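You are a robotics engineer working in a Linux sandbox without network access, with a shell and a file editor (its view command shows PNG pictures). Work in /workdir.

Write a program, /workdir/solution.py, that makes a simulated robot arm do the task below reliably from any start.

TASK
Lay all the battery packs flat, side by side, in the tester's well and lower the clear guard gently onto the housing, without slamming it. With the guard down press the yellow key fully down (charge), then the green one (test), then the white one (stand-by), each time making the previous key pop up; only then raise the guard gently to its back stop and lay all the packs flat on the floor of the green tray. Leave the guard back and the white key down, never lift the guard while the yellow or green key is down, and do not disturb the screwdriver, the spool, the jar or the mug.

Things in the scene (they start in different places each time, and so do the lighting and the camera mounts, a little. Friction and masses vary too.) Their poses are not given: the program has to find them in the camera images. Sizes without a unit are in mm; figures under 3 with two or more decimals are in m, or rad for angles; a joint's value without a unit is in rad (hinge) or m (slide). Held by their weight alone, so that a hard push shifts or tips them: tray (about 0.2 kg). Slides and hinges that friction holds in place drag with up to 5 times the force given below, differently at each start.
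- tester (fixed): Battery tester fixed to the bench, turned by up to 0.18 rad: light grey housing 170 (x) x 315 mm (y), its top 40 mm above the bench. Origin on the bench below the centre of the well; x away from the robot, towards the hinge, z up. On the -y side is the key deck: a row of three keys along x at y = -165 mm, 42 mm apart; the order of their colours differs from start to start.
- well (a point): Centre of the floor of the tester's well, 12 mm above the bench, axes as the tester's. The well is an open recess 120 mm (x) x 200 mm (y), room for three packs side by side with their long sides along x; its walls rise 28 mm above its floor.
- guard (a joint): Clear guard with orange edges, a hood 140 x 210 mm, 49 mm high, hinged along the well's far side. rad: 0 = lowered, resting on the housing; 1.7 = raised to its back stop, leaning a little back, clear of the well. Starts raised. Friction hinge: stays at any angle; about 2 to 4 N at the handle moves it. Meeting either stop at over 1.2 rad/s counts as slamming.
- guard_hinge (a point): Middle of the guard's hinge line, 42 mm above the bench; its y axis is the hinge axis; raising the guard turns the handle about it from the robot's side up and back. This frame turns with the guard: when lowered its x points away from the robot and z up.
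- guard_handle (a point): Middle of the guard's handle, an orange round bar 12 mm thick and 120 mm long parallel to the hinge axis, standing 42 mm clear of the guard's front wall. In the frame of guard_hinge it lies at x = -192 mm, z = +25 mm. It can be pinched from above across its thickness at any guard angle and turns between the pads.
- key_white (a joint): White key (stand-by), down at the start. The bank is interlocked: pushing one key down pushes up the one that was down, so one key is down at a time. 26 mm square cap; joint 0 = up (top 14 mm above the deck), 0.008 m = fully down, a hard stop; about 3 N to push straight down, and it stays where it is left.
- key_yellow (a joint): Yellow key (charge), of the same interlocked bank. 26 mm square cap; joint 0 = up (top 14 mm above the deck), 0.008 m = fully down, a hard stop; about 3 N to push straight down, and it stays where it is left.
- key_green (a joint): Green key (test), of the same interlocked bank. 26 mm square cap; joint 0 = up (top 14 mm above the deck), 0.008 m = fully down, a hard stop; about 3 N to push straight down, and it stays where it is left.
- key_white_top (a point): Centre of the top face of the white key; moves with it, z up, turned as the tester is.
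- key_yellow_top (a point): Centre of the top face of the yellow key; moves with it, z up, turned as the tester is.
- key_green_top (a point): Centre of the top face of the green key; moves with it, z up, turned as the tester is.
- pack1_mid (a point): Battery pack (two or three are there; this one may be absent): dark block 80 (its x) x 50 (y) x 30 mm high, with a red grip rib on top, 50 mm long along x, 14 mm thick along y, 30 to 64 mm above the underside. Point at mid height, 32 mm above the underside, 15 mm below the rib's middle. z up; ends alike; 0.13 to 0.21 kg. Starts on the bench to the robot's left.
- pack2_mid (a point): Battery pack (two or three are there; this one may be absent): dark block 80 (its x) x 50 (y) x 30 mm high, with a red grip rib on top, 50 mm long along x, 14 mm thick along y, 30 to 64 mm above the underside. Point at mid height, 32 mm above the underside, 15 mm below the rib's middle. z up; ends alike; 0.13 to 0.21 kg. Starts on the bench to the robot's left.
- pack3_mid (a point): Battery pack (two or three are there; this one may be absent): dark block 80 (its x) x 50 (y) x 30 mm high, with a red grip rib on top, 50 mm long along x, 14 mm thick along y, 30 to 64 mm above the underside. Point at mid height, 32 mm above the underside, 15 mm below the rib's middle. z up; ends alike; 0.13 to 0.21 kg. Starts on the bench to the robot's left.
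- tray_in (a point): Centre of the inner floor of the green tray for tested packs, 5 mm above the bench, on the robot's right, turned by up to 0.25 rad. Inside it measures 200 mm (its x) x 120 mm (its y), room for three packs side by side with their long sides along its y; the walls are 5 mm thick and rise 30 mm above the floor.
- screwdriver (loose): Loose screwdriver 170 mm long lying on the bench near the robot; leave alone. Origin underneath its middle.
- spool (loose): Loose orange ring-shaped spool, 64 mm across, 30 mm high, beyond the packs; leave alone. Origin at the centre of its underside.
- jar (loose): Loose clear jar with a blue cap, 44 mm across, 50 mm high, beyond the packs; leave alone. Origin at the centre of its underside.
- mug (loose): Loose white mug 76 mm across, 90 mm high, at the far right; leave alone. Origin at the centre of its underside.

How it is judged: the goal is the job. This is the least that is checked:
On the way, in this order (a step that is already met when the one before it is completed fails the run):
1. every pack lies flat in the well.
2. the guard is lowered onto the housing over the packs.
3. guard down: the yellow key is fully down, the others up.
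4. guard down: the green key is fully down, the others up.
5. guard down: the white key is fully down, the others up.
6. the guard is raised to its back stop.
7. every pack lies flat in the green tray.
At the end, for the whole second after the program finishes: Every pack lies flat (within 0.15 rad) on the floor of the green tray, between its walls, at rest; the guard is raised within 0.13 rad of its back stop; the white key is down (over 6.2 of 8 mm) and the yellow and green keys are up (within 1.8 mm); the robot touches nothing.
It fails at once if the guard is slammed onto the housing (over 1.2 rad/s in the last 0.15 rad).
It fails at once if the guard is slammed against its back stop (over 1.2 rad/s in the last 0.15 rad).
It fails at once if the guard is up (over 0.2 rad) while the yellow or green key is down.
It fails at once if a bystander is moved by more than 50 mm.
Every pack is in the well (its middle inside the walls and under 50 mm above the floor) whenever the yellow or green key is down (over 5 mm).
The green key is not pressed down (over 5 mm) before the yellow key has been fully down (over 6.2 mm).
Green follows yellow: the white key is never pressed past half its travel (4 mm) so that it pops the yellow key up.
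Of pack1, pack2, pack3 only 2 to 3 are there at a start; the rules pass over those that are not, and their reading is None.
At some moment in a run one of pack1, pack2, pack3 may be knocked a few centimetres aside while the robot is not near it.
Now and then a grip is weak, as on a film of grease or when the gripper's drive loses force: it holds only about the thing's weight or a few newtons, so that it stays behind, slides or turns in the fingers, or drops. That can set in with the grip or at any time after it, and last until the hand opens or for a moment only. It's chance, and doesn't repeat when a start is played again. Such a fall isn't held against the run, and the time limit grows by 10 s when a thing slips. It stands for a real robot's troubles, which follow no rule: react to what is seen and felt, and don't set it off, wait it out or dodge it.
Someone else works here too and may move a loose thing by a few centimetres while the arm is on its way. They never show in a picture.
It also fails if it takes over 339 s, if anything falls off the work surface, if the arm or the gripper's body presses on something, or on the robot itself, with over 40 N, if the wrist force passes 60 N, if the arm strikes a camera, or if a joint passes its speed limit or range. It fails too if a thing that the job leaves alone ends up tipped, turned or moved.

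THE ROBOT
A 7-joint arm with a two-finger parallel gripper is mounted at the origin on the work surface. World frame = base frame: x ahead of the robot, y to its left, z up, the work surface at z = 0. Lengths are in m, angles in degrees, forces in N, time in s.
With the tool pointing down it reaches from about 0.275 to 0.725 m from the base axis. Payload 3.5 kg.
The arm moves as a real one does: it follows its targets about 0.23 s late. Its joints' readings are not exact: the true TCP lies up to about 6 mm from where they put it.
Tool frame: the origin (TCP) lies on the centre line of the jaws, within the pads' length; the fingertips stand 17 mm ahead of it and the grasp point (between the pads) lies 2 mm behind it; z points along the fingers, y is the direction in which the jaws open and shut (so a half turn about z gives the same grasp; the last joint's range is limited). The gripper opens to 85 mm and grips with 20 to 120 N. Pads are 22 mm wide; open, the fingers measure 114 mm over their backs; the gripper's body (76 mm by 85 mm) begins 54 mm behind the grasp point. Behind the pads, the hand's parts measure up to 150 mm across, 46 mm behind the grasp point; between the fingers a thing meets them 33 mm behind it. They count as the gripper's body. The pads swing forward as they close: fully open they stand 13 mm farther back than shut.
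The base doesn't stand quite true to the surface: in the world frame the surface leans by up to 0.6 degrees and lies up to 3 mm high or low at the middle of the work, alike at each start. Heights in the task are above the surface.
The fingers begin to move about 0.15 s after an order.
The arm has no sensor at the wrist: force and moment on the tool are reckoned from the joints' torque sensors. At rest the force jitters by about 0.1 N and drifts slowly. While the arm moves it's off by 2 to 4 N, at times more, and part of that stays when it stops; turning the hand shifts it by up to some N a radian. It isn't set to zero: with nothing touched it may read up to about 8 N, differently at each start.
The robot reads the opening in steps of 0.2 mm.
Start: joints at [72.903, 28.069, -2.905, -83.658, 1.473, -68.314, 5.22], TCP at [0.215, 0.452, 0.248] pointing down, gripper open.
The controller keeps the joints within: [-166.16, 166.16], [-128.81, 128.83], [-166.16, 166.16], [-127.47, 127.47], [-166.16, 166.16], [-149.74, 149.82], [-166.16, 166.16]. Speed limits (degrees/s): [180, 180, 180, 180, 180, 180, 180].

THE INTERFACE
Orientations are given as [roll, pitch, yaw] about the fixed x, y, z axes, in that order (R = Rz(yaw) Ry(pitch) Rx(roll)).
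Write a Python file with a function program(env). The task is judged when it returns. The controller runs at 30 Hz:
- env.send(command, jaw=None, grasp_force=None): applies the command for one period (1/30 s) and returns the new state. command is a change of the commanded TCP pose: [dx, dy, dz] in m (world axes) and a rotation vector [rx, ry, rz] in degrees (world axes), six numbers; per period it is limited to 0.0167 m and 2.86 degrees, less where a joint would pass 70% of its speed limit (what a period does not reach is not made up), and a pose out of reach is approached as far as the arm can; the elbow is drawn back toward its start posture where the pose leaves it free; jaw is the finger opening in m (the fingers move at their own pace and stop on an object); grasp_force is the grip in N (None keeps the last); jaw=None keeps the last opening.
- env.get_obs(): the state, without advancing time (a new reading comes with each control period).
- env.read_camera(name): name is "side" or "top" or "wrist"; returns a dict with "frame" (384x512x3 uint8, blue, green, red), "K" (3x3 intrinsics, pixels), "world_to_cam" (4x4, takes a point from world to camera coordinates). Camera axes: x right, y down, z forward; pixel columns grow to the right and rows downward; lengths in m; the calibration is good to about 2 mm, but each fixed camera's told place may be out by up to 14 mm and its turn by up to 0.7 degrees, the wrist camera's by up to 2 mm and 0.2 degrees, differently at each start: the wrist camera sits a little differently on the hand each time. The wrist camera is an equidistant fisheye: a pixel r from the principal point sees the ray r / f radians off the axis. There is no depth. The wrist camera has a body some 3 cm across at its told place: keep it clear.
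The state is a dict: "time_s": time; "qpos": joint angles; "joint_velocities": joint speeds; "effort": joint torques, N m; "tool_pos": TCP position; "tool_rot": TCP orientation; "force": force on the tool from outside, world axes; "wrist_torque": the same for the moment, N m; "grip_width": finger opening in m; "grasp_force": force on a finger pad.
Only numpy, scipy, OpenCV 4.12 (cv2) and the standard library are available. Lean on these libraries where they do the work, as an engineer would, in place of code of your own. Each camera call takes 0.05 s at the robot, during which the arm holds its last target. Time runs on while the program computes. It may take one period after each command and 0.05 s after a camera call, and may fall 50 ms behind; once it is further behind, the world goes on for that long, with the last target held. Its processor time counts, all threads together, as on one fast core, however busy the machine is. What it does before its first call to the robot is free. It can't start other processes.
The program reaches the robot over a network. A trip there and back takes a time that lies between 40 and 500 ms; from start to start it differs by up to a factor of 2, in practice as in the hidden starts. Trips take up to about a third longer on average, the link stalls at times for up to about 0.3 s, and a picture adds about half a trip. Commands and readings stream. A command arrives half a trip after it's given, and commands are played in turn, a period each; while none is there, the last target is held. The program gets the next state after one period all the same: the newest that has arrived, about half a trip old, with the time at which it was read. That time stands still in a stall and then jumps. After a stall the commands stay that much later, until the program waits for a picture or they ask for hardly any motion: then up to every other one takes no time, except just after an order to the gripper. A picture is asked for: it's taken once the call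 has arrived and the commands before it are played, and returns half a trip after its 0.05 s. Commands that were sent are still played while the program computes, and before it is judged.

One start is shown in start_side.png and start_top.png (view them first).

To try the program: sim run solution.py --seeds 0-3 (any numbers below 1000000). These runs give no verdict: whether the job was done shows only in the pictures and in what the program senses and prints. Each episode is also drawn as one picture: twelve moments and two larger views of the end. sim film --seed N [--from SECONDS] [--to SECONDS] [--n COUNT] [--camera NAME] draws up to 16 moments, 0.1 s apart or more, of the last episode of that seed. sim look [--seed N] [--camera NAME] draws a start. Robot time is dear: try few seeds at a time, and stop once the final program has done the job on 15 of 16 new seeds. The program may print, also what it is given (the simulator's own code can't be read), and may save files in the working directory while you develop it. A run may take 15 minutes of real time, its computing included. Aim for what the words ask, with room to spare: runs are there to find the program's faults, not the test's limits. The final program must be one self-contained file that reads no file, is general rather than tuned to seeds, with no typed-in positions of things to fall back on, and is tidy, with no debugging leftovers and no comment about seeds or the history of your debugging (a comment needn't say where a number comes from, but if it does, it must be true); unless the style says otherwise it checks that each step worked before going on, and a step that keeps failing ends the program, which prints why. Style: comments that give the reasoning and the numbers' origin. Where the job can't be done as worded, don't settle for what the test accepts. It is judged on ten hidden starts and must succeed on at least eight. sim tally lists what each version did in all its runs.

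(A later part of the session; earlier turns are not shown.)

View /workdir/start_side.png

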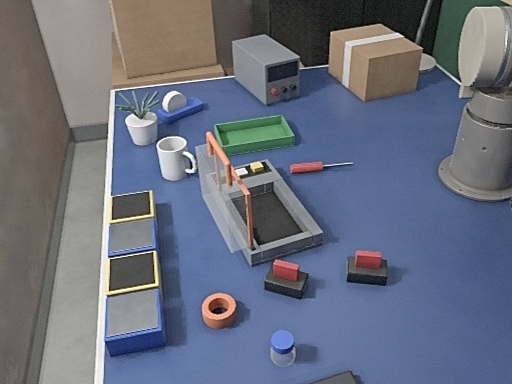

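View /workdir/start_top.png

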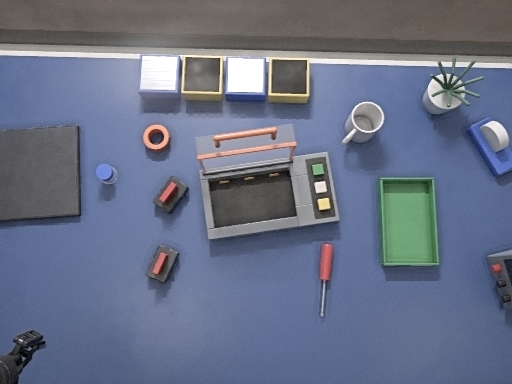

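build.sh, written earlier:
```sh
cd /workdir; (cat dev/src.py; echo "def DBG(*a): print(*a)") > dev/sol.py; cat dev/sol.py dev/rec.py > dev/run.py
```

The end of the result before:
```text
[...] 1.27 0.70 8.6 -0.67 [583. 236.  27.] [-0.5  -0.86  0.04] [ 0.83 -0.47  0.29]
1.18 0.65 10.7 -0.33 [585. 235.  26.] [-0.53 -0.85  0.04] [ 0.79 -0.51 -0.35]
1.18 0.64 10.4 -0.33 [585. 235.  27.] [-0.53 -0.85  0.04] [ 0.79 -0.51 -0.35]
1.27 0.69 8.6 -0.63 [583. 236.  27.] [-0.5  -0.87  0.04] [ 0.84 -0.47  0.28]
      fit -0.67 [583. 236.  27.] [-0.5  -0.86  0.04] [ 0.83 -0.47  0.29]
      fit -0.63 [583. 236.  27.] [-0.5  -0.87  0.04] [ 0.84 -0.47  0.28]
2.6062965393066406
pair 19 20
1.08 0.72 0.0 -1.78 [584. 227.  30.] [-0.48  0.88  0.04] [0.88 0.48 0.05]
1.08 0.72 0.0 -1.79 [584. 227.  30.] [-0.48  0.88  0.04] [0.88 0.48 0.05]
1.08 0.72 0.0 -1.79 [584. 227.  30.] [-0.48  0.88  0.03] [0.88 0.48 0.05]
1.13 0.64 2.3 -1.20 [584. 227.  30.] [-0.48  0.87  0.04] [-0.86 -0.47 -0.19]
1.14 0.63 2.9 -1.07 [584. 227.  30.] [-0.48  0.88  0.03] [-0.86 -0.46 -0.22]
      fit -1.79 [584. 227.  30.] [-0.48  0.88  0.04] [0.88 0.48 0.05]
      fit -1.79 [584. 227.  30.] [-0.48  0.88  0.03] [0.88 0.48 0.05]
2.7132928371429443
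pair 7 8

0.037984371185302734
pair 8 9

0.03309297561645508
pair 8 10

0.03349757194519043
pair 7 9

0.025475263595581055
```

```bash
cd /workdir && cat dev/build.sh && wc dev/src.py && sed -n 1,480p dev/src.py
```

```bash
cd /workdir && sed -n 480,1100p dev/src.py
```

```text
cd /workdir; (cat dev/src.py; echo "VERB=False"; echo "def DBG(*a): print(*a)") > dev/sol.py; cat dev/sol.py dev/rec.py > dev/run.py
 1362  8136 66875 dev/src.py
"""Battery tester job: load the packs, lower the guard, press the keys, raise the guard, unload.

The top camera only says roughly where things are. The joint readings are out by several mm, and
differently in each posture, so each thing is measured with the wrist camera from close to where
the hand is about to work, and looked at again afterwards to see that the step worked. The arm is
stiff and its readings arrive late, so anything hard is met by creeping (Arm.creep).

Lengths are in m and angles in rad. A pose is a 4x4 matrix. Sizes are those of the task's
description, unless a comment says that they were measured.
"""
import functools
import itertools
from dataclasses import dataclass

import cv2
import numpy as np
from scipy.optimize import least_squares, linear_sum_assignment
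from scipy.spatial.transform import Rotation

DEG = np.pi / 180
UP = np.array([0.0, 0.0, 1.0])

# A box is (low corner, high corner) in the frame of its thing. A pack's and the tray's origin is
# the middle of the underside, a key's is the middle of its top.
BLOCK = ((-0.040, -0.025, 0.0), (0.040, 0.025, 0.030))
RIB = ((-0.025, -0.007, 0.030), (0.025, 0.007, 0.064))
TRAY = ((-0.105, -0.065, 0.0), (0.105, 0.065, 0.035))
TRAY_INSIDE = ((-0.100, -0.060, 0.005), (0.100, 0.060, 0.035))
WELL = ((-0.060, -0.100, 0.012), (0.060, 0.100, 0.040))
KEY_CAP = ((-0.013, -0.013, -0.014), (0.013, 0.013, 0.0))
KEY_XS, KEY_Y, KEY_TOP, KEY_TRAVEL = (-0.042, 0.0, 0.042), -0.165, 0.054, 0.008
# Measured in wrist pictures: how the housing lies about the well, the dark plate under the keys,
# the x of the hinge, and the guard's orange front edge in the hinge's frame.
HOUSING = ((-0.085, -0.197, 0.0), (0.085, 0.1175, 0.040))
KEY_PLATE = ((-0.0744, -0.190, 0.040), (0.0744, -0.140, 0.0405))
HINGE = np.array([0.072, 0.0, 0.042])
GUARD_FRONT = np.array([-0.145, 0.0, 0.004])
HANDLE, HANDLE_RADIUS, HANDLE_HALF = np.array([-0.192, 0.0, 0.025]), 0.006, 0.060
GUARD_RAISED = 1.7
# The room that the raised guard and its handle take up, with a margin.
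RAISED_GUARD = ((0.070, -0.112, 0.040), (0.150, 0.112, 0.240))

# Hues in degrees. In pictures the ribs end at about 3 and the guard's orange begins at about 9.
RED_HUES, ORANGE_HUES = (-40, 5), (6, 32)


class Failure(Exception):
    """A step kept failing; the message says why."""


class Dropped(Exception):
    """The pack is no longer between the fingers."""


# ---------------------------------------------------------------------------------- geometry

def pose(xyz=(0.0, 0.0, 0.0), rotvec=(0.0, 0.0, 0.0)):
    matrix = np.eye(4)
    matrix[:3, :3] = cv2.Rodrigues(np.array(rotvec, float))[0]
    matrix[:3, 3] = xyz
    return matrix


def apply(frame, points):
    """Points of the frame, in the world."""
    return np.asarray(points, float) @ frame[:3, :3].T + frame[:3, 3]


def local(frame, points):
    """Points of the world, in the frame."""
    return (np.asarray(points, float) - frame[:3, 3]) @ frame[:3, :3]


def yaw_of(frame):
    return np.arctan2(frame[1, 0], frame[0, 0])


def turn_between(a, b):
    """The rotation vector, in world axes, that takes pose a's orientation to pose b's."""
    return Rotation.from_matrix(b[:3, :3] @ a[:3, :3].T).as_rotvec()


def between(a, b, shares):
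    """Poses on the straight way from a to b."""
    poses = np.tile(np.eye(4), (len(shares), 1, 1))
    poses[:, :3, :3] = Rotation.from_rotvec(np.outer(shares, turn_between(a, b))).as_matrix() @ a[:3, :3]
    poses[:, :3, 3] = a[:3, 3] + np.outer(shares, b[:3, 3] - a[:3, 3])
    return poses


def shifted(frame, offset):
    return pose(offset) @ frame


def at_height(frame, height):
    return shifted(frame, (height - frame[2, 3]) * UP)


def unit(vector):
    return vector / (np.linalg.norm(vector, axis=-1, keepdims=True) + 1e-12)


def half_turn(angle):
    """The angle within a quarter turn of zero that means the same for a thing with ends alike."""
    return (angle + np.pi / 2) % np.pi - np.pi / 2


def long_axis(points):
    """The direction in which a level outline is longest, and that direction's yaw."""
    axis = np.linalg.svd(points - points.mean(axis=0), full_matrices=False)[2][0]
    return axis, half_turn(np.arctan2(axis[1], axis[0]))


def corners(box):
    return np.array(list(itertools.product(*zip(*box))))


def lattice(box, pitch):
    """Points that fill a box, no further apart than pitch."""
    axes = [np.linspace(low, high, int(abs(high - low) / pitch) + 2) for low, high in zip(*box)]
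    return np.array(list(itertools.product(*axes)))


def trimmed(box, rim):
    """The box with rim taken off its sides."""
    return np.add(box, [(rim, rim, 0.0), (-rim, -rim, 0.0)])


def hollowed(outer, inner):
    """The floor and the four walls that are left when inner is cut out of outer."""
    boxes = []
    for axis, end in ((2, 0), (0, 0), (0, 1), (1, 0), (1, 1)):
        box = np.array(outer)
        box[1 - end, axis] = inner[end][axis]
        boxes.append(box)
    return boxes


def box_distance(box, points):
    """How far points in the box's frame lie outside it; negative inside."""
    beyond = np.maximum(np.subtract(box[0], points), np.subtract(points, box[1]))
    return np.linalg.norm(np.maximum(beyond, 0), axis=-1) + np.minimum(beyond.max(axis=-1), 0)


def handle_pose(tester, angle):
    """The handle's middle, with the tester's axes, at a guard angle."""
    return tester @ pose(apply(pose(HINGE, (0.0, angle, 0.0)), HANDLE))


def guard_angle(tester, handle_point):
    x, _, z = local(tester, handle_point) - HINGE
    return np.arctan2(z, -x) - np.arctan2(HANDLE[2], -HANDLE[0])


# ------------------------------------------------------------------------------------ vision

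class View:
    """One picture with its camera model."""

    # The hand stays inside this outline in the wrist picture (measured, with a margin).
    HAND = np.array([(70, 384), (105, 285), (175, 222), (425, 222), (512, 275), (512, 384)])

    def __init__(self, shot, wrist):
        self.bgr = np.asarray(shot["frame"], np.float32)
        self.focal, self.centre = shot["K"][0][0], np.asarray(shot["K"])[:2, 2]
        self.camera = np.linalg.inv(shot["world_to_cam"])
        self.eye = self.camera[:3, 3]
        self.fisheye = wrist
        self.inside = np.ones(self.bgr.shape[:2], np.uint8)
        self.clear = cv2.fillPoly(self.inside.copy(), [self.HAND], 0) if wrist else self.inside

    def project(self, points):
        seen = local(self.camera, points)
        if not self.fisheye:
            return self.centre + self.focal * seen[..., :2] / seen[..., 2:]
        radius = np.linalg.norm(seen[..., :2], axis=-1, keepdims=True) + 1e-12
        return self.centre + self.focal * np.arctan2(radius, seen[..., 2:]) * seen[..., :2] / radius

    def rays(self, pixels):
        offset = (np.asarray(pixels, float) - self.centre) / self.focal
        radius = np.linalg.norm(offset, axis=-1, keepdims=True) + 1e-12
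        angle = radius if self.fisheye else np.arctan(radius)
        seen = np.concatenate([offset / radius * np.sin(angle), np.cos(angle)], axis=-1)
        return seen @ self.camera[:3, :3].T

    def on_level(self, pixels, height):
        rays = self.rays(pixels)
        return self.eye + rays * (height - self.eye[2]) / rays[..., 2:]

    @functools.cached_property
    def contrast(self):
        """1 within two pixels of a clear edge in brightness, 0 where the picture is plain."""
        change = cv2.morphologyEx(bright(cv2.GaussianBlur(self.bgr, (3, 3), 0)), cv2.MORPH_GRADIENT, np.ones((5, 5), np.uint8))
        return np.clip((change - 0.04) / 0.1, 0, 1)

    def mask(self, hues):
        """Coloured pixels in a range of hues, with the thin gaps that highlights leave closed."""
        hue, saturation, value = cv2.split(cv2.cvtColor(cv2.GaussianBlur(self.bgr, (3, 3), 0), cv2.COLOR_BGR2HSV))
        # Shadow leaves a colour saturated but faint; glare leaves it strong but pale.
        coloured = saturation * value > np.where(saturation > 0.3, 18, 36)
        found = coloured & ((hue - hues[0]) % 360 < hues[1] - hues[0])
        return cv2.morphologyEx(found.astype(np.uint8), cv2.MORPH_CLOSE, np.ones((3, 3), np.uint8))

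    def red_outlines(self, least, most):
        """Evenly spread pixels on the convex outline of each red patch whose area is in the range."""
        outlines = []
        for contour in cv2.findContours(self.mask(RED_HUES), cv2.RETR_EXTERNAL, cv2.CHAIN_APPROX_SIMPLE)[0]:
            if least < cv2.contourArea(contour) < most:
                hull = cv2.convexHull(contour)[:, 0]
                hull = np.vstack([hull, hull[:1]])
                way = np.r_[0, np.cumsum(np.linalg.norm(np.diff(hull, axis=0), axis=1))]
                stops = np.linspace(0, way[-1], 48, endpoint=False)
                outlines.append(np.stack([np.interp(stops, way, column) for column in hull.T], axis=1))
        return outlines


def sample(image, pixels):
    """Image values at a 2-D array of pixel positions; zero outside the picture."""
    return cv2.remap(image, pixels.astype(np.float32), None, cv2.INTER_LINEAR)


# Cues: each is higher on its thing than around it. They are ratios or logarithms so that they
# hardly depend on the light; the added constants keep the noise of dark pixels down.

def bright(bgr):
    return 0.5 * np.log(bgr.max(axis=-1) + 20)


def dark(bgr):
    return -bright(bgr)


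def warm(bgr):
    """Grey against the blue bench, or yellow against white."""
    return (bgr[..., 2] - bgr[..., 0]) / (bgr[..., 2] + bgr[..., 0] + 40)


def green(bgr):
    return 2 * (bgr[..., 1] - np.maximum(bgr[..., 0], bgr[..., 2])) / (bgr[..., 1] + 40)


def red(bgr):
    """Red or orange."""
    return (bgr[..., 2] - bgr[..., 1]) / (bgr[..., 2] + bgr[..., 1] + 40)


def match_plan(view, image, height, layers, around, span, yaws):
    """A thing's rough pose and its match (-1 to 1), from laying its plan over the rectified image.

    The plan is painted from layers of (box, value), the largest first, and lies at the given
    height. It is tried at each yaw, everywhere within span of the point around.
    """
    cell = 0.003
    low, high = trimmed(layers[0][0], -4 * cell)[:, :2]
    xs, ys = (np.arange(a, b, cell) for a, b in zip(low, high))
    plan = np.zeros((len(xs), len(ys)), np.float32)
    for (first, last), value in layers:
        plan[np.ix_((xs > first[0]) & (xs < last[0]), (ys > first[1]) & (ys < last[1]))] = value
    xs, ys = (np.arange(a - span, b + span, cell) for a, b in zip(low, high))
    grid = np.stack(np.meshgrid(xs, ys, [height], indexing="ij"), axis=-1)[:, :, 0]
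    found = []
    for yaw in yaws:
        frame = pose((around[0], around[1], 0.0), yaw * UP)
        pixels = view.project(apply(frame, grid))
        rectified, clear = sample(image, pixels), sample(view.clear, pixels) > 0
        rectified[~clear] = rectified[clear].mean()
        _, match, _, (column, row) = cv2.minMaxLoc(cv2.matchTemplate(rectified, plan, cv2.TM_CCOEFF_NORMED))
        found.append((frame @ pose((row * cell - span, column * cell - span, 0.0)), match))
    return max(found, key=lambda item: item[1])


def match_tester(view, around, span, yaws):
    """In the red channel the housing and the keys are lighter than the bench, the well darker."""
    layers = [(HOUSING, 1.0), (WELL, -0.5), (KEY_PLATE, 0.0)]
    layers += [(np.add(KEY_CAP, (x, KEY_Y, 0.0)), 1.0) for x in KEY_XS]
    return match_plan(view, np.log(view.bgr[..., 2] + 20), HOUSING[1][2], layers, around, span, yaws)


def match_tray(view, around, span, yaws):
    """A little brightness is mixed in, as a normalised match is undefined on a uniform patch."""
    image = np.clip(green(view.bgr), -0.1, 0.3) + 0.02 * bright(view.bgr)
    return match_plan(view, image, TRAY[1][2], [(TRAY, 1.0)], around, span, yaws)


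def box_edges(box, eye):
    """The edges (start, end, a point inside) that make up a box's outline as seen from eye."""
    box = np.array(box)
    faces_eye = np.array([eye < box[0], eye > box[1]])
    edges = []
    for first, second in ((1, 2), (2, 0), (0, 1)):
        for i, j in itertools.product((0, 1), repeat=2):
            if faces_eye[i, first] != faces_eye[j, second]:
                ends = box.copy()
                ends[:, first], ends[:, second] = box[i, first], box[j, second]
                edges.append((ends[0], ends[1], box.mean(axis=0)))
    return edges


def top_edges(box, eye):
    return [edge for edge in box_edges(box, eye) if edge[0][2] == box[1][2]]


# Outlines: each lists (cue, edges) for an eye given in the thing's frame.

def tester_outline(eye):
    """The housing's sides mirror the bench, so of the housing only top edges are used."""
    rim = ((*WELL[0][:2], WELL[1][2] - 1e-4), WELL[1])
    return [(warm, top_edges(HOUSING, eye)), (dark, box_edges(KEY_PLATE, eye) + box_edges(rim, eye))]


def tray_outline(eye):
    """Being rounded, the tray's edges seem 0.7 mm further in (measured)."""
    return [(green, box_edges(trimmed(TRAY, 0.0007), eye))]


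def key_outline(eye):
    """Only a cap's top edges show its depth. Being rounded, they seem 0.65 mm further in (measured)."""
    return [(bright, top_edges(trimmed(KEY_CAP, 0.00065), eye))]


def rib_outline(eye):
    """Being rounded, a rib's edges seem 0.3 mm further in (measured)."""
    return [(red, box_edges(trimmed(RIB, 0.0003), eye))]


def handle_outline(eye):
    """The bar's two sides and its ends, which pictures show to be half spheres beyond its 120 mm."""
    axis = np.array([0.0, 1.0, 0.0])
    side = HANDLE_RADIUS * unit(np.cross(axis, eye))
    edges = []
    for sign in (-1, 1):
        end = sign * HANDLE_HALF * axis
        edges.append((sign * side - end, sign * side + end, np.zeros(3)))
        tip = sign * HANDLE_RADIUS * unit(np.cross(eye - end, side))
        arc = [end + np.cos(a) * tip + np.sin(a) * side for a in np.linspace(-1.2, 1.2, 7)]
        edges += [(a, b, end) for a, b in zip(arc, arc[1:])]
    return [(red, edges)]


def trace_edges(view, frame, cue, edges, reach):
    """Look across model edges every 4 mm, up to reach pixels either way, for where the cue falls most.

    Returns the model points for which an edge showed, the pixels where it did, and the normals.
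    """
    points, ahead, inside = [], [], []
    for start, end, middle in edges:
        count = max(2, int(np.linalg.norm(end - start) / 0.004))
        along = start + np.outer((np.arange(count) + 1) / (count + 1), end - start)
        points.append(along)
        ahead.append(along + 1e-3 * unit(end - start))
        inside.append(along + 1e-3 * unit(middle - along))
    points = np.vstack(points)
    pixels, ahead, inside = (view.project(apply(frame, np.vstack(p))) for p in (points, ahead, inside))
    tangents = unit(ahead - pixels)
    normals = tangents[:, ::-1] * (1, -1)
    normals *= np.sign(np.sum(normals * (pixels - inside), axis=1, keepdims=True))
    steps = np.arange(-reach - 2, reach + 2.1, 0.5)
    lines = pixels[:, None] + steps[:, None] * normals[:, None]
    profiles = sum(sample(view.bgr, lines + side * tangents[:, None]) for side in (-1, 0, 1)) / 3
    # Ribs and the handle are seen between the fingers; the black hand can't be taken for them.
    values, usable = cue(profiles), sample(view.inside if cue is red else view.clear, lines)
    falls = (values[:, 2:-6] - values[:, 6:-2]) * usable[:, :-8] * usable[:, 8:]
    # A cue is not linear in colour, so the edge is finally put at the centre of the colour change.
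    window = falls.argmax(axis=1)[:, None] + np.arange(9)
    colours = np.take_along_axis(profiles, window[..., None], axis=1)
    change = np.einsum("nkc,nc->nk", np.diff(colours, axis=1), colours[:, -1] - colours[:, 0])
    weights = np.maximum(change, 0) ** 2 + 1e-9
    offsets = np.sum(weights * (steps[window[:, :-1]] + 0.25), axis=1) / weights.sum(axis=1)
    shown = falls.max(axis=1) > 0.07
    return points[shown], (pixels + offsets[:, None] * normals)[shown], normals[shown]


def refine(guess, sigma, misfit):
    """The pose near guess that makes misfit(pose) small; misfits well over 1 count little.

    sigma says how far guess may be out along and about its own axes; 0 holds that freedom.
    """
    sigma = np.array(sigma, float)
    free = sigma > 0

    def moved(x):
        change = np.zeros(6)
        change[free] = x * sigma[free]
        return guess @ pose(change[:3], change[3:])

    def residuals(x):
        errors = misfit(moved(x))
        return np.r_[np.sign(errors) * np.sqrt(np.log1p(errors ** 2)), x]

    return moved(least_squares(residuals, np.zeros(free.sum()), method="lm", ftol=1e-3, max_nfev=100).x)


def fit_outline(view, outline, guess, sigma, reaches):
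    """Fit a thing's pose to its edges; returns it with the number of edge points that agree."""
    frame, agreeing = guess, 0
    for reach in reaches:
        parts = outline(local(frame, view.eye))
        traced = [trace_edges(view, frame, cue, edges, reach) for cue, edges in parts if edges]
        points, pixels, normals = (np.vstack(part) for part in zip(*traced))

        def misfit(trial):
            return np.sum((view.project(apply(trial, points)) - pixels) * normals, axis=1)

        # Wide searches are judged more leniently, so that a few wrong edges don't hold a poor guess.
        frame = refine(guess, sigma, lambda trial: misfit(trial) * 3 / reach)
        agreeing = int(np.sum(np.abs(misfit(frame)) < 1.2))
    return frame, agreeing


def still_there(view, known, outline, needed):
    """Whether at least needed edge points show a thing within 5 mm of its known pose."""
    frame, agreeing = fit_outline(view, outline, known, (0.003, 0.003, 0, 0, 0, 0.03), (6, 3))
    if agreeing: DBG(f"   {outline.__name__} again {np.round((frame[:3,3]-known[:3,3])*1000,1)} {agreeing}")
    return agreeing >= needed and np.linalg.norm(frame[:3, 3] - known[:3, 3]) < 0.005


def outside_by(view, frame, box, rays):
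    """By how many pixels each ray misses the box's outline; negative within it."""
    middle = unit(rays.mean(axis=0))
    across = unit(np.cross(middle, (1.0, 0.0, 0.0)))
    towards = apply(frame, corners(box)) - view.eye
    flat = towards @ np.c_[across, np.cross(middle, across)] / (towards @ middle)[:, None]
    hull = towards[cv2.convexHull(flat.astype(np.float32), returnPoints=False)[:, 0]]
    return view.focal * (rays @ unit(np.cross(np.roll(hull, -1, axis=0), hull)).T).max(axis=1)


def rib_misfit(view, frame, rays):
    """Pixels between rays and the outline of what shows of a rib; from below, the block hides some."""
    misfit = outside_by(view, frame, RIB, rays)
    if local(frame, view.eye)[2] < BLOCK[1][2]:
        misfit = np.maximum(misfit, -outside_by(view, frame, BLOCK, rays))
    return misfit


def block_support(view, frame):
    """How well (0 to 1) a pack's block, if it were at frame, has edges along its outline."""
    edges = box_edges(BLOCK, local(frame, view.eye))
    pixels = view.project(apply(frame, np.hstack([np.linspace(start, end, 12) for start, end, _ in edges]).reshape(1, -1, 3)))
    return np.mean(sample(view.contrast, pixels) * sample(view.clear, pixels))


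def tumbled_poses(views, near):
    """Poses, in any attitude, that explain a red patch in both views, as (rms misfit, pose)."""
    found = []
    for outlines in itertools.product(*(view.red_outlines(300, 6000) for view in views)):
        rays = [view.rays(outline) for view, outline in zip(views, outlines)]
        first, second = (unit(bundle.mean(axis=0)) for bundle in rays)
        lengths = np.linalg.lstsq(np.c_[first, -second], views[1].eye - views[0].eye, rcond=None)[0]
        middle = views[0].eye + lengths[0] * first
        apart = np.linalg.norm(views[1].eye + lengths[1] * second - middle)
        if apart > 0.01 or not -0.01 < middle[2] < 0.13 or not near(middle):
            continue

        def misfit(trial):
            return np.concatenate([rib_misfit(view, trial, bundle) for view, bundle in zip(views, rays)])

        yaw = long_axis(views[0].on_level(outlines[0], middle[2]))[1]
        tips = [(0.0, 0.0, 0.0)] + [sign * angle * axis for sign in (-1, 1) for angle in (0.7, 1.8)
                                    for axis in np.eye(3)[:2]]
        for turn, tip in itertools.product((yaw, yaw + np.pi / 2), tips):
            guess = pose(middle, turn * UP) @ pose(rotvec=tip) @ pose(-np.mean(RIB, axis=0))
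            frame = refine(guess, (0.03, 0.03, 0.03, 1, 1, 1), lambda trial: misfit(trial) / 3)
            found.append((np.sqrt(np.mean(misfit(frame) ** 2)), frame))
    return found


# --------------------------------------------------------------------------------------- arm

PERIOD = 1 / 30
FINGERTIP = 0.017
# Fitted to the robot's own readings of its joints and its TCP.
SHOULDER_HEIGHT, UPPER_ARM, FOREARM, WRIST_TO_TCP = 0.345, 0.417, 0.331, 0.344


def hand_pose(point, yaw, tilt=0.0, lean=0.0):
    """The hand pointing down, with its camera side towards yaw.

    tilt swings the wrist away from the camera side; lean swings it to the right of that side.
    """
    return pose(point, yaw * UP) @ pose(rotvec=(np.pi + lean, 0.0, 0.0)) @ pose(rotvec=(0.0, tilt, 0.0))
```

```text
    return pose(point, yaw * UP) @ pose(rotvec=(np.pi + lean, 0.0, 0.0)) @ pose(rotvec=(0.0, tilt, 0.0))


def within_reach(hand):
    """Whether the arm, elbow up, can take the pose well away from joint limits and singularities."""
    wrist = hand[:3, 3] - WRIST_TO_TCP * hand[:3, 2] - SHOULDER_HEIGHT * UP
    stretch = np.linalg.norm(wrist)
    if not 0.355 < stretch < 0.72:  # the elbow's limit allows 0.34, the straight arm 0.75
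        return False
    sideways = unit(np.cross(UP, wrist))
    droop = np.arccos((stretch ** 2 + FOREARM ** 2 - UPPER_ARM ** 2) / (2 * stretch * FOREARM))
    forearm = Rotation.from_rotvec(droop * sideways).apply(unit(wrist))
    bend_axis = np.cross(forearm, hand[:3, 2])
    twists = np.arccos(np.clip([unit(bend_axis) @ sideways, -unit(bend_axis) @ hand[:3, 1]], -1, 1))
    return np.linalg.norm(bend_axis) > np.sin(10 * DEG) and twists.max() < 140 * DEG


def smooth(progress):
    """The share of a move done at a share of its time; it starts and ends at rest."""
    return progress * progress * (3 - 2 * progress)


class Arm:
    """Motion and sensing. Keeps the commanded pose, of which the controller only takes changes."""

    def __init__(self, env):
        self.env = env
        self.state = env.get_obs()
        self.target = self.tcp
        self.camera_in_hand = None  # known from the first wrist picture

    @property
    def tcp(self):
        turn = Rotation.from_euler("xyz", self.state["tool_rot"], degrees=True)
        return pose(self.state["tool_pos"], turn.as_rotvec())

    @property
    def force(self):
        return np.array(self.state["force"])

    @property
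    def width(self):
        return self.state["grip_width"]

    @property
    def pad_force(self):
        return self.state["grasp_force"]

    @property
    def time(self):
        return self.state["time_s"]

    def step(self, target, jaw=None, grip=None):
        change = np.r_[target[:3, 3] - self.target[:3, 3], turn_between(self.target, target) / DEG]
        self.state = self.env.send(change, jaw, grip)
        self.target = target

    def hold(self, seconds):
        for _ in range(round(seconds / PERIOD)):
            self.step(self.target)

    def move(self, goal, speed=0.2, watch=None):
        """A straight move at a mean speed; watch() is called each period and may raise."""
        distance = np.linalg.norm(goal[:3, 3] - self.target[:3, 3])
        turn = np.linalg.norm(turn_between(self.target, goal))
        # Peak rates are 1.5 times the mean and stay within the controller's limits per period.
        # The square root keeps the acceleration of short moves within 1 m/s2.
        duration = max(distance / speed, turn / (45 * DEG), np.sqrt(6 * distance))
        for target in between(self.target, goal, smooth(np.linspace(0, 1, int(duration / PERIOD) + 2)[1:])):
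            self.step(target)
            if watch is not None:
                watch()

    def settle(self):
        """Wait out the delay of the link and the arm, then until the readings show rest."""
        start = self.time
        while self.time < start + 0.6 or (np.abs(self.state["joint_velocities"]).max() > 0.7 and self.time < start + 2):
            self.step(self.target)

    def snapshot(self):
        view = View(self.env.read_camera("wrist"), wrist=True)
        self.state = self.env.get_obs()
        self.camera_in_hand = local(self.tcp, view.eye)
        return view

    def look(self):
        """A wrist picture at rest. Also writes off whatever part of the commands was not carried out."""
        self.hold(0.5)
        view = self.snapshot()
        if np.linalg.norm(self.tcp[:3, 3] - self.target[:3, 3]) > 0.002:
            self.hold(0.7)
            view = self.snapshot()
            DBG(f"   resync {np.round((self.tcp[:3,3]-self.target[:3,3])*1000,1)} {np.round(self.state['qpos'])}")
            self.target = self.tcp
        return view

    def order_jaw(self, width, grip=None):
        self.step(self.target, width, grip)

    def set_jaw(self, width, grip=None):
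        """Order an opening and wait, 2 s at most, until the fingers have moved and stopped."""
        first = self.width
        self.order_jaw(width, grip)
        last, since = first, self.time
        for _ in range(round(2 / PERIOD)):
            self.step(self.target)
            if abs(self.width - last) > 3e-4:
                last, since = self.width, self.time
            elif abs(last - first) > 0.002 and self.time - since > 0.15:
                return

    def mean_force(self):
        readings = []
        for _ in range(5):
            self.step(self.target)
            readings.append(self.force)
        return np.mean(readings, axis=0)

    def creep(self, direction, travel, free_force, push, lead, watch=None):
        """From rest, advance until something pushes back with push N; returns whether it did.

        Against the bench the force rises by about 35 N per mm (measured), and a reading comes half
        a second after its command. So the command is kept within lead of the last position read,
        which bounds the force however late that reading is. Held up, it gains only lead in 2 s.
        """
        start, origin, sent = self.target, self.tcp[:3, 3], 0.0
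        while sent < travel + lead:
            reached = (self.tcp[:3, 3] - origin) @ direction
            if (free_force - self.force) @ direction > push:
                self.step(shifted(start, max(reached, sent - lead) * direction))
                return True
            sent += np.clip(reached + lead - sent, 0.5 * lead * PERIOD, 4 * lead * PERIOD)
            self.step(shifted(start, sent * direction))
            if watch is not None:
                watch()
        return False


# ------------------------------------------------------------------------------------- scene

# The well and the tray are both "bays": 120 x 200 mm floors with three slots along y.
WELL_BAY, TRAY_BAY = "well", "tray"
BAY_HALF = np.array([0.060, 0.100])
SLOTS = (-0.0625, 0.0, 0.0625)  # equal gaps of 12.5 mm
SLOT_X = -0.005  # a little away from the raised guard


@dataclass(eq=False)
class Pack:
    frame: np.ndarray
    flat: bool = True  # False until it has been seen to lie flat again

    @property
    def point(self):
        return self.frame[:3, 3]


class Scene:
    """What is known of the tester, the tray and the packs, first from the top camera."""

    def __init__(self, top):
        middle = top.on_level(top.centre, 0.0)
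        self.tester, tester_match = match_tester(top, middle, 0.4, np.linspace(-0.2, 0.2, 9))
        self.tray, tray_match = match_tray(top, middle, 0.5, np.linspace(-0.3, 0.3, 7))
        if min(tester_match, tray_match) < 0.45:
            raise Failure("the top camera does not show both the tester and the tray")
        self.packs = []
        for pixels in top.red_outlines(40, 600):
            outline = top.on_level(pixels, np.mean(RIB, axis=0)[2])
            point = outline.mean(axis=0) * (1, 1, 0)
            axis, yaw = long_axis(outline)
            # The screwdriver's handle is red too, but longer, and not to the left of the tester.
            if 0.038 < np.ptp(outline @ axis) < 0.075 and local(self.tester, point)[1] > HOUSING[1][1]:
                self.packs.append(Pack(pose(point, yaw * UP)))
        if not 2 <= len(self.packs) <= 3:
            raise Failure(f"the top camera shows {len(self.packs)} packs")
        # Where the packs began, the bench is known to be free of bystanders.
        self.spots = [pack.point for pack in self.packs]

    def floor(self, bay):
        if bay == WELL_BAY:
            return self.tester @ pose(WELL[0][2] * UP)
        return self.tray @ pose(TRAY_INSIDE[0][2] * UP, -np.pi / 2 * UP)

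    def bay_at(self, point):
        for bay in (WELL_BAY, TRAY_BAY):
            if np.all(np.abs(local(self.floor(bay), point)[:2]) < BAY_HALF):
                return bay
        return None

    def on_ground(self, point):
        """The point of the bench, or of a bay's floor, under a point."""
        bay = self.bay_at(point)
        if bay is None:
            return np.array([point[0], point[1], self.tester[2, 3]])
        return apply(self.floor(bay), local(self.floor(bay), point) * (1, 1, 0))

    def footprint(self, pack, bay):
        return local(self.floor(bay), apply(pack.frame, corners(BLOCK)))[:, :2]

    def lies_in(self, pack, bay):
        """The 5 mm allow for the measuring error of a pack that touches a wall."""
        return pack.flat and bool(np.all(np.abs(self.footprint(pack, bay)) < BAY_HALF + 0.005))

    def others_in(self, bay, pack):
        return [other for other in self.packs if other is not pack and self.bay_at(other.point) == bay]

    def free_slot(self, bay, pack):
        """The first slot that, shifted a little if need be, leaves 5 mm to the other packs."""
        taken = [self.footprint(other, bay)[:, 1] for other in self.others_in(bay, pack)]
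        room = BLOCK[1][1] + 0.005
        for slot, shift in itertools.product(SLOTS, (0.0, 0.003, -0.003, 0.006, -0.006)):
            if all(slot + shift - room > span.max() or slot + shift + room < span.min() for span in taken):
                return self.floor(bay) @ pose((SLOT_X, slot + shift, 0.0))
        return None

    def solids(self, pack):
        """(frame, box) of the low things that are in this pack's way."""
        keys = [np.add(KEY_CAP, (x, KEY_Y, KEY_TOP)) for x in KEY_XS]
        return ([(self.tester, box) for box in hollowed(HOUSING, WELL) + keys]
                + [(self.tray, box) for box in hollowed(TRAY, TRAY_INSIDE)]
                + [(other.frame, box) for other in self.packs if other is not pack for box in (BLOCK, RIB)])

    def clearance(self, points, pack):
        """Each point's distance from the nearest known thing other than the pack and the bench."""
        solids = self.solids(pack) + [(self.tester, RAISED_GUARD)]
        return np.min([box_distance(box, local(frame, points)) for frame, box in solids], axis=0)

    def carry_height(self, pack, waypoints):
        """15 mm over whatever is within a pack's radius of the way: low, so that a fall is short."""
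        way = np.vstack([np.linspace(a, b, 40) for a, b in zip(waypoints, waypoints[1:])])
        tops = [apply(self.tester, HOUSING[1][2] * UP)[2]]
        for frame, box in self.solids(pack):
            if box_distance(box, local(frame, way) * (1, 1, 0) + box[1][2] * UP).min() < 0.05:
                tops.append(apply(frame, corners(box))[:, 2].max())
        return max(tops) + 0.015

    def locate_tester(self, view):
        """The top camera's pose may be out by some 30 mm, so the plan is matched once more first."""
        rough, _ = match_tester(view, self.tester[:3, 3], 0.045, yaw_of(self.tester) + np.linspace(-0.08, 0.08, 7))
        self.tester, agreeing = fit_outline(view, tester_outline, rough, (0.01, 0.01, 0.01, 0.003, 0.003, 0.03), (10, 5, 3))
        DBG(f"tester {np.round(self.tester[:3,3]*1000,1)} {Rotation.from_matrix(self.tester[:3,:3]).as_euler('xyz',degrees=True).round(2)} {_:.2f} {agreeing}")
        return agreeing > 200  # of about 450

    def locate_tray(self, view):
        rough, match = match_tray(view, self.tray[:3, 3], 0.07, np.linspace(-0.5, 0.5, 21))
        tray, agreeing = fit_outline(view, tray_outline, rough, (0.01, 0.01, 0.01, 0.002, 0.002, 0.03), (10, 5, 3))
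        DBG(f"tray {np.round(tray[:3,3]*1000,1)} {Rotation.from_matrix(tray[:3,:3]).as_euler('xyz',degrees=True).round(2)} {match:.2f} {agreeing}")
        if match > 0.3:
            self.tray = tray
        return agreeing > 100  # of about 170

    def flat_ribs(self, view):
        """Poses of the packs whose rib shows whole and has the outline of a pack lying flat.

        A rib is too small for its size to give its distance well, so the height is the ground's.
        """
        frames = []
        for pixels in view.red_outlines(400, 6000):
            rays, outline = view.rays(pixels), view.on_level(pixels, np.mean(RIB, axis=0)[2])
            frame = pose(outline.mean(axis=0), long_axis(outline)[1] * UP)
            for _ in range(2):
                frame[:3, 3] = self.on_ground(frame[:3, 3])
                frame = refine(frame, (0.03, 0.03, 0, 0, 0, 1), lambda trial: rib_misfit(view, trial, rays) / 2)
            misfit = rib_misfit(view, frame, rays)
            if misfit.std() < 1.6 and abs(misfit.mean()) < 2.5:
                frame, agreeing = fit_outline(view, rib_outline, frame, (0.005, 0.005, 0.0007, 0, 0, 0.1), (3,))
                if agreeing >= 18:  # of 30 to 45
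                    frames.append(frame)
                DBG(f"   blob {np.round(frame[:3,3]*1000,1)} {yaw_of(frame)/DEG:.1f} {misfit.mean():.2f} {misfit.std():.2f} {agreeing}")
        return frames

    def update_packs(self, view, held=None):
        """Give the flat packs in view, each within 0.1 m of where it was, their new poses; returns them."""
        packs, frames = [pack for pack in self.packs if pack is not held], self.flat_ribs(view)
        gaps = np.array([[np.linalg.norm(frame[:2, 3] - pack.point[:2]) for frame in frames] for pack in packs])
        seen = []
        for i, j in zip(*linear_sum_assignment(np.minimum(gaps, 0.1) ** 2)):
            if gaps[i, j] < 0.1:
                packs[i].frame = frames[j]
                seen.append(packs[i])
        # Glare or a finger may spoil a rib's patch; then it is enough that its edges are as before.
        return seen + [pack for pack in packs if pack.flat and pack not in seen and still_there(view, pack.frame, rib_outline, 20)]

    def unchanged(self, bay, view, held):
        """Whether the bay and the packs in it, partly hidden by the hand, are where they were."""
        return (all(still_there(view, other.frame, rib_outline, 20) for other in self.others_in(bay, held))
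                and (bay == WELL_BAY or still_there(view, self.tray, tray_outline, 50)))

    def locate_tumbled(self, views, pack):
        """Find the pack's pose in any attitude from two views; returns whether that worked."""
        def near(point):
            others = [other for other in self.packs if other is not pack and other.flat]
            return (np.linalg.norm(point[:2] - pack.point[:2]) < 0.15
                    and all(box_distance(RIB, local(other.frame, point)) > 0.01 for other in others))

        # A rib looks alike from its top and its root, so the block decides: it shows its edges, and
        # it is not inside anything. True fits are good to about 1 pixel, the screwdriver's to 2.
        fits = []
        for misfit, frame in tumbled_poses(views, near):
            block = apply(frame, lattice(BLOCK, 0.02))
            sunk = max(-self.clearance(block, pack).min(), self.tester[2, 3] - block[:, 2].min(), 0.0)
            support = np.mean([block_support(view, frame) for view in views])
            if misfit < 1.5 and sunk < 0.012:
                fits.append((misfit - 4 * support + 100 * sunk, frame))
                if VERB: DBG(f"{misfit:.2f} {support:.2f} {sunk*1000:.1f} {fits[-1][0]:.2f} {np.round(frame[:3,3]*1000)} {frame[:3,2].round(2)} {frame[:3,0].round(2)}")
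< truncated lines 307-353 >
...   yield 0.2, BLOCK[1][2], edge @ hand_pose(np.zeros(3), yaw, tilt)


def rescue_stops(grasp, release):
    """The hand's poses in a rescue, in turn; at the last it is upright again."""
    over_grasp, over_release = at_height(grasp, RESCUE_HEIGHT), at_height(release, RESCUE_HEIGHT)
    upright = hand_pose(over_release[:3, 3], np.arctan2(release[1, 3], release[0, 3]))
    return [over_grasp, grasp @ pose(-0.04 * UP), grasp, over_grasp, over_release, release,
            release @ pose(-0.04 * UP), over_release, upright]


class PackMover:
    """Gets the packs into a bay, also after they have been knocked aside, have slipped or fallen."""

    def __init__(self, arm, scene):
        self.arm, self.scene = arm, scene
        self.drops = 0
        self.last_held_at = None

    def route(self, start, goal):
        """Poses on the way to goal; the raised guard is passed level with the well's middle or nearer."""
        tester = self.scene.tester
        ends = [local(tester, end[:3, 3]) for end in (start, goal)]
        if ends[0][1] * ends[1][1] > 0 and min(abs(y) for _, y, _ in ends) > 0.17:
            return [goal]
        return [shifted(end, -x * tester[:3, 0]) for end, (x, y, _) in zip((start, goal), ends)
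                if x > 0.01 and abs(y) > 0.12] + [goal]

    def travel(self, goal, speed=0.2, watch=None):
        for waypoint in self.route(self.arm.target, goal):
            self.arm.move(waypoint, speed, watch)

    def view_bay(self, bay, watch=None):
        """From here neither the hand nor a pack in it hides any of the bay's ribs."""
        floor = self.scene.floor(bay)
        self.travel(hand_pose(apply(floor, (-0.085, -0.025, 0.135)), yaw_of(floor), PACK_TILT), watch=watch)
        return self.arm.look()

    def survey(self, bay, held=None):
        """Look the bay over; a pack that should be in it and does not show is no longer counted flat."""
        for _ in range(TRIES):
            view = self.view_bay(bay, None if held is None else self.watch_grip)
            if bay == WELL_BAY or self.scene.locate_tray(view):
                break
        else:
            raise Failure("the tray cannot be made out")
        seen = self.scene.update_packs(view, held)
        for pack in self.scene.others_in(bay, held):
            if pack not in seen:
                pack.flat = False

    def watch_grip(self):
        if self.arm.pad_force > 1:
            self.last_held_at = self.arm.tcp[:3, 3]
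        if self.arm.width < RIB[1][1]:
            raise Dropped

    def grasp_pose(self, pack):
        """Across the rib. Of the two grasps, the one with the camera away from the base suits the last joint."""
        outward = np.arctan2(pack.point[1], pack.point[0])
        tilt = WELL_TILT if self.scene.bay_at(pack.point) == WELL_BAY else PACK_TILT
        return hand_pose(pack.point + GRIP_HEIGHT * UP, outward + half_turn(yaw_of(pack.frame) - outward), tilt)

    def pick(self, pack):
        """Grip the pack; returns the hand's pose, or None if the pack has to be looked for again."""
        arm = self.arm
        arm.order_jaw(PACK_JAW)
        grasp = self.grasp_pose(pack)
        self.travel(shifted(grasp, (LOOK_HEIGHT - GRIP_HEIGHT) * UP - 0.04 * unit(grasp[:3, 0] * (1, 1, 0))))
        pack.flat = pack in self.scene.update_packs(arm.look())
        if not pack.flat:
            return None
        # A last look, with the fingertips just over the rib, shows that nobody has moved it since.
        expected = pack.point
        arm.move(shifted(self.grasp_pose(pack), 0.045 * UP))
        pack.flat = pack in self.scene.update_packs(arm.look())
        DBG(f"   second look {pack.flat} {np.round((pack.point-expected)*1000,1)}")
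        if not pack.flat or np.linalg.norm(pack.point - expected) > 0.008:
            arm.move(shifted(arm.target, 0.025 * UP))
            return None
        grasp = self.grasp_pose(pack)
        arm.move(grasp, 0.05)
        if self.close_on(2 * RIB[1][1], PACK_GRIP):
            return grasp
        self.let_go(PACK_JAW)
        return None

    def close_on(self, thickness, grip):
        self.arm.hold(0.2)
        self.arm.set_jaw(0.0, grip)
        self.last_held_at = self.arm.tcp[:3, 3]
        DBG(f"   grip {self.arm.width:.4f} {self.arm.state['grasp_force']:.1f}")
        return abs(self.arm.width - thickness) < 0.004

    def let_go(self, opening):
        self.arm.set_jaw(opening)
        self.arm.move(shifted(self.arm.target, (LOOK_HEIGHT - GRIP_HEIGHT) * UP))

    def rib_ends(self, view, in_hand):
        """Where the red ends along the top of a rib that was gripped at the pose in_hand."""
        along = np.arange(-0.05, 0.0501, 0.0004)
        top = np.stack(np.meshgrid(along, np.linspace(-0.005, 0.005, 11), [RIB[1][2]]), axis=-1)[:, :, 0]
        found = sample(view.mask(RED_HUES), view.project(apply(self.arm.tcp @ in_hand, top))).sum(axis=0) >= 2
        gaps = along[cv2.dilate(found.astype(np.uint8), np.ones((9, 1), np.uint8))[:, 0] == 0]
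        return np.array([gaps[gaps <= 0].max(initial=along[0]), gaps[gaps >= 0].min(initial=along[-1])])

    def set_down(self, hand, doubt):
        """Lower the pack to the hand pose, creeping from doubt above it until the ground is felt."""
        arm = self.arm
        arm.move(shifted(hand, doubt * UP), 0.06, self.watch_grip)
        arm.settle()
        # Through a held pack the force rises by about 15 N per mm (measured).
        touched = arm.creep(-UP, doubt + 0.004, arm.mean_force(), 4, 0.0015)
        DBG(f"   put {touched} {(arm.tcp[2,3]-hand[2,3])*1000:.1f}")

    def transfer(self, pack, bay):
        """Try to move a flat pack to a free slot of the bay; if that goes wrong, put it back."""
        arm, scene = self.arm, self.scene
        grasp = self.pick(pack)
        if grasp is None:
            return
        source = pose(pack.point, yaw_of(grasp) * UP)
        in_hand = np.linalg.inv(grasp) @ source
        first_ends, least_pad_force = self.rib_ends(arm.snapshot(), in_hand), arm.pad_force
        if arm.pad_force < WEAK_GRIP:
            say(arm, "the grip is weak: taking hold afresh")
            self.let_go(PACK_JAW)
            return

        def hand_for(place):
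            return pose(place[:3, 3], yaw_of(place) * UP) @ np.linalg.inv(in_hand)

        def has_slipped(view):
            """The pad force is steady to 0.3 N, but rose by 2 N with a slide of 5 mm (measured).

            It falls to a few N when the drive is weak. The picture only shows slides of over 10 mm.
            """
            nonlocal least_pad_force
            self.watch_grip()
            near_end, far_end = self.rib_ends(view, in_hand) - first_ends
            DBG(f"   in hand {near_end*1000:.1f} {far_end*1000:.1f} g {arm.pad_force:.1f}")
            least_pad_force = min(least_pad_force, arm.pad_force)
            felt = arm.pad_force > least_pad_force + 1.0 or arm.pad_force < WEAK_GRIP
            return felt or near_end > 0.005 or abs(far_end) > 0.004

        def height_for(place):
            way = [arm.target] + self.route(arm.target, hand_for(place))
            return scene.carry_height(pack, [hand[:3, 3] for hand in way]) + GRIP_HEIGHT

        def hover(place, height):
            self.travel(at_height(hand_for(place), height), 0.15, self.watch_grip)
            return arm.look()

        place = scene.free_slot(bay, pack)
        height = height_for(source if place is None else place)
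        arm.move(at_height(arm.target, height), 0.1, self.watch_grip)
        arm.hold(0.3)
        slipped = has_slipped(arm.snapshot())
        if slipped or place is None:
            say(arm, "putting the pack back: " + ("it has slipped in the fingers" if slipped else "no room for it"))
            place = source
        else:
            view = hover(place, height)
            if not scene.unchanged(bay, view, pack):
                say(arm, f"something has moved at the {bay}")
                height = max(height, scene.floor(bay)[2, 3] + RIB[1][2] + 0.012 + GRIP_HEIGHT)  # over the ribs
                arm.move(at_height(arm.target, height), watch=self.watch_grip)
                self.survey(bay, pack)
                place = scene.free_slot(bay, pack)
                if place is None or not all(other.flat for other in scene.packs):
                    say(arm, "putting the pack back: no room for it")
                    place = source
                view = hover(place, max(height, height_for(place)))
            slipped = has_slipped(view)
        # The pads overlap the rib by 25 mm, so a pack that is still held has slid less than that.
        self.set_down(hand_for(place), min(0.030, arm.target[2, 3] - hand_for(place)[2, 3]) if slipped else 0.008)
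        pack.frame, pack.flat = place, not slipped
        self.let_go(PACK_JAW)
        say(arm, f"laid a pack down: {scene.bay_at(pack.point) or 'bench'}")

    def inspect(self, pack):
        """Look at a doubtful pack from several sides; returns whether it has to be rescued."""
        scene, views, flat_at = self.scene, [], []
        self.arm.order_jaw(PACK_JAW)
        centre = pose(pack.point * (1, 1, 0), 0.5 * np.arctan2(pack.point[1], pack.point[0]) * UP)
        # The later, flatter views see under a block that overhangs its rib. The camera is 25 mm to the left.
        for back, side in ((0.075, -0.06), (0.075, 0.06), (0.075, 0.14), (0.075, -0.14), (0.12, 0.0)):
            self.travel(hand_pose(apply(centre, (-back, side - 0.025, RESCUE_HEIGHT)), yaw_of(centre), PACK_TILT))
            view = self.arm.look()
            # From one side a leaning rib can look like an upright one, but not from two.
            if pack in scene.update_packs(view):
                pack.flat = any(np.linalg.norm(pack.point - point) < 0.006 for point in flat_at)
                flat_at.append(pack.point)
                if pack.flat:
                    return False
            if any(scene.locate_tumbled((earlier, view), pack) for earlier in reversed(views)):
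                pack.flat = pack.frame[2, 2] > np.cos(8 * DEG) and pack.point[2] - scene.on_ground(pack.point)[2] < 0.008
                return not pack.flat
            views.append(view)
        raise Failure("a pack cannot be found")

    def has_room(self, hand, points, pack):
        """Bystanders are not located, so the hand's body also stays above the low ones."""
        fingers, rest = (apply(hand, part) for part in points)
        return (fingers[:, 2].min() > self.scene.tester[2, 3] + 0.003 and rest[:, 2].min() > 0.033
                and self.scene.clearance(fingers, pack).min() > 0.002 and self.scene.clearance(rest, pack).min() > 0.004)

    def resting_places(self, pack, upright):
        """Poses of the pack on the free spots of the bench: upright, or else on its side or end."""
        up = pack.frame[2, :3] * (1, 1, 0)
        face = np.where(np.abs(up) == np.abs(up).max(), np.copysign(1.0, up), 0.0)
        attitude = np.eye(4) if upright else pose(np.abs(face) @ BLOCK[1] * UP, np.pi / 2 * np.cross(face, UP))
        for spot, turn in itertools.product(self.scene.spots, np.arange(12) * np.pi / 6):
            place = pose(self.scene.on_ground(spot), turn * UP) @ attitude
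            as_now = np.linalg.norm(place[:3, 3] - pack.point) < 0.04 and place[:3, 2] @ pack.frame[:3, 2] > 0.95
            if (upright or not as_now) and self.scene.clearance(apply(place, lattice(BLOCK, 0.02)), pack).min() > 0.025:
                yield place

    def plan_rescue(self, pack, frame, start, places):
        """The best way, from the hand pose start, to take the pack from frame to one of the places.

        Returns (width, opening, grasp, release), or None.
        """
        plans, tip = [], pose(FINGERTIP * UP)
        # The jaws may close somewhat askew: they then turn the pack to themselves.
        for (extra, width, held), askew in itertools.product(rescue_holds(), np.arange(-2, 3) * 12 * DEG):
            grasp = frame @ held @ tip @ pose(rotvec=(askew, 0.0, 0.0)) @ np.linalg.inv(tip)
            if slant(grasp) > 65 * DEG or not within_reach(grasp):
                continue
            opening = width + 0.022 + 0.02 * abs(askew)
            points = hand_points(opening, self.arm.camera_in_hand)
            if self.has_room(grasp, points, pack):
                for release in (place @ held for place in places):
                    turning, way = 3 - np.sum(grasp[:3, :3] * release[:3, :3]), np.linalg.norm(release[:3, 3] - grasp[:3, 3])
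                    cost = extra + 2 * abs(askew) + slant(grasp) ** 2 + slant(release) ** 2 + 0.1 * turning + way
                    plans.append((cost, width, opening, points, grasp, release))
        for _, width, opening, points, grasp, release in sorted(plans, key=lambda plan: plan[0]):
            if slant(release) > 65 * DEG or not within_reach(release):
                continue
            stops = [start, *rescue_stops(grasp, release)]
            way = [hand for a, b in zip(stops, stops[1:]) for hand in between(a, b, np.linspace(0.125, 1, 8))]
            if all(within_reach(hand) for hand in way[2:]) and all(self.has_room(hand, points, pack) for hand in way):
                return width, opening, grasp, release
        return None

    def choose_rescue(self, pack):
        """Upright in one go if the hand can manage that; else first to a place from which it can."""
        uprights = list(self.resting_places(pack, True))
        plan = self.plan_rescue(pack, pack.frame, self.arm.target, uprights)
        # Righting turns the hand about its jaws, which the reach allows best across the way to the base.
        for place in sorted(self.resting_places(pack, False), key=lambda place: abs(place[:3, 2] @ unit(place[:3, 3]))):
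            if plan is None and self.plan_rescue(pack, place, rescue_stops(place, place)[-1], uprights):
                plan = self.plan_rescue(pack, pack.frame, self.arm.target, [place])
        if plan is None:
            raise Failure("a fallen pack lies where the hand cannot take it")
        return plan

    def rescue(self, pack):
        """Take a pack that does not lie flat on the ground to the bench, from where it is picked as usual."""
        arm = self.arm
        say(arm, f"a pack lies askew, tipped by {np.arccos(pack.frame[2, 2]) / DEG:.0f} degrees")
        width, opening, grasp, release = self.choose_rescue(pack)
        DBG(f"   plan {width} {grasp[:3,3].round(3)} z {grasp[:3,2].round(2)} x {grasp[:3,0].round(2)} -> {release[:3,3].round(3)} z {release[:3,2].round(2)} x {release[:3,0].round(2)}")
        over_grasp, before, _, _, over_release, _, *way_out = rescue_stops(grasp, release)
        arm.order_jaw(opening)
        for hand in (over_grasp, before):
            arm.move(hand, 0.12)
            arm.look()
        if np.linalg.norm(arm.tcp[:3, 3] - before[:3, 3]) > 0.005:
```

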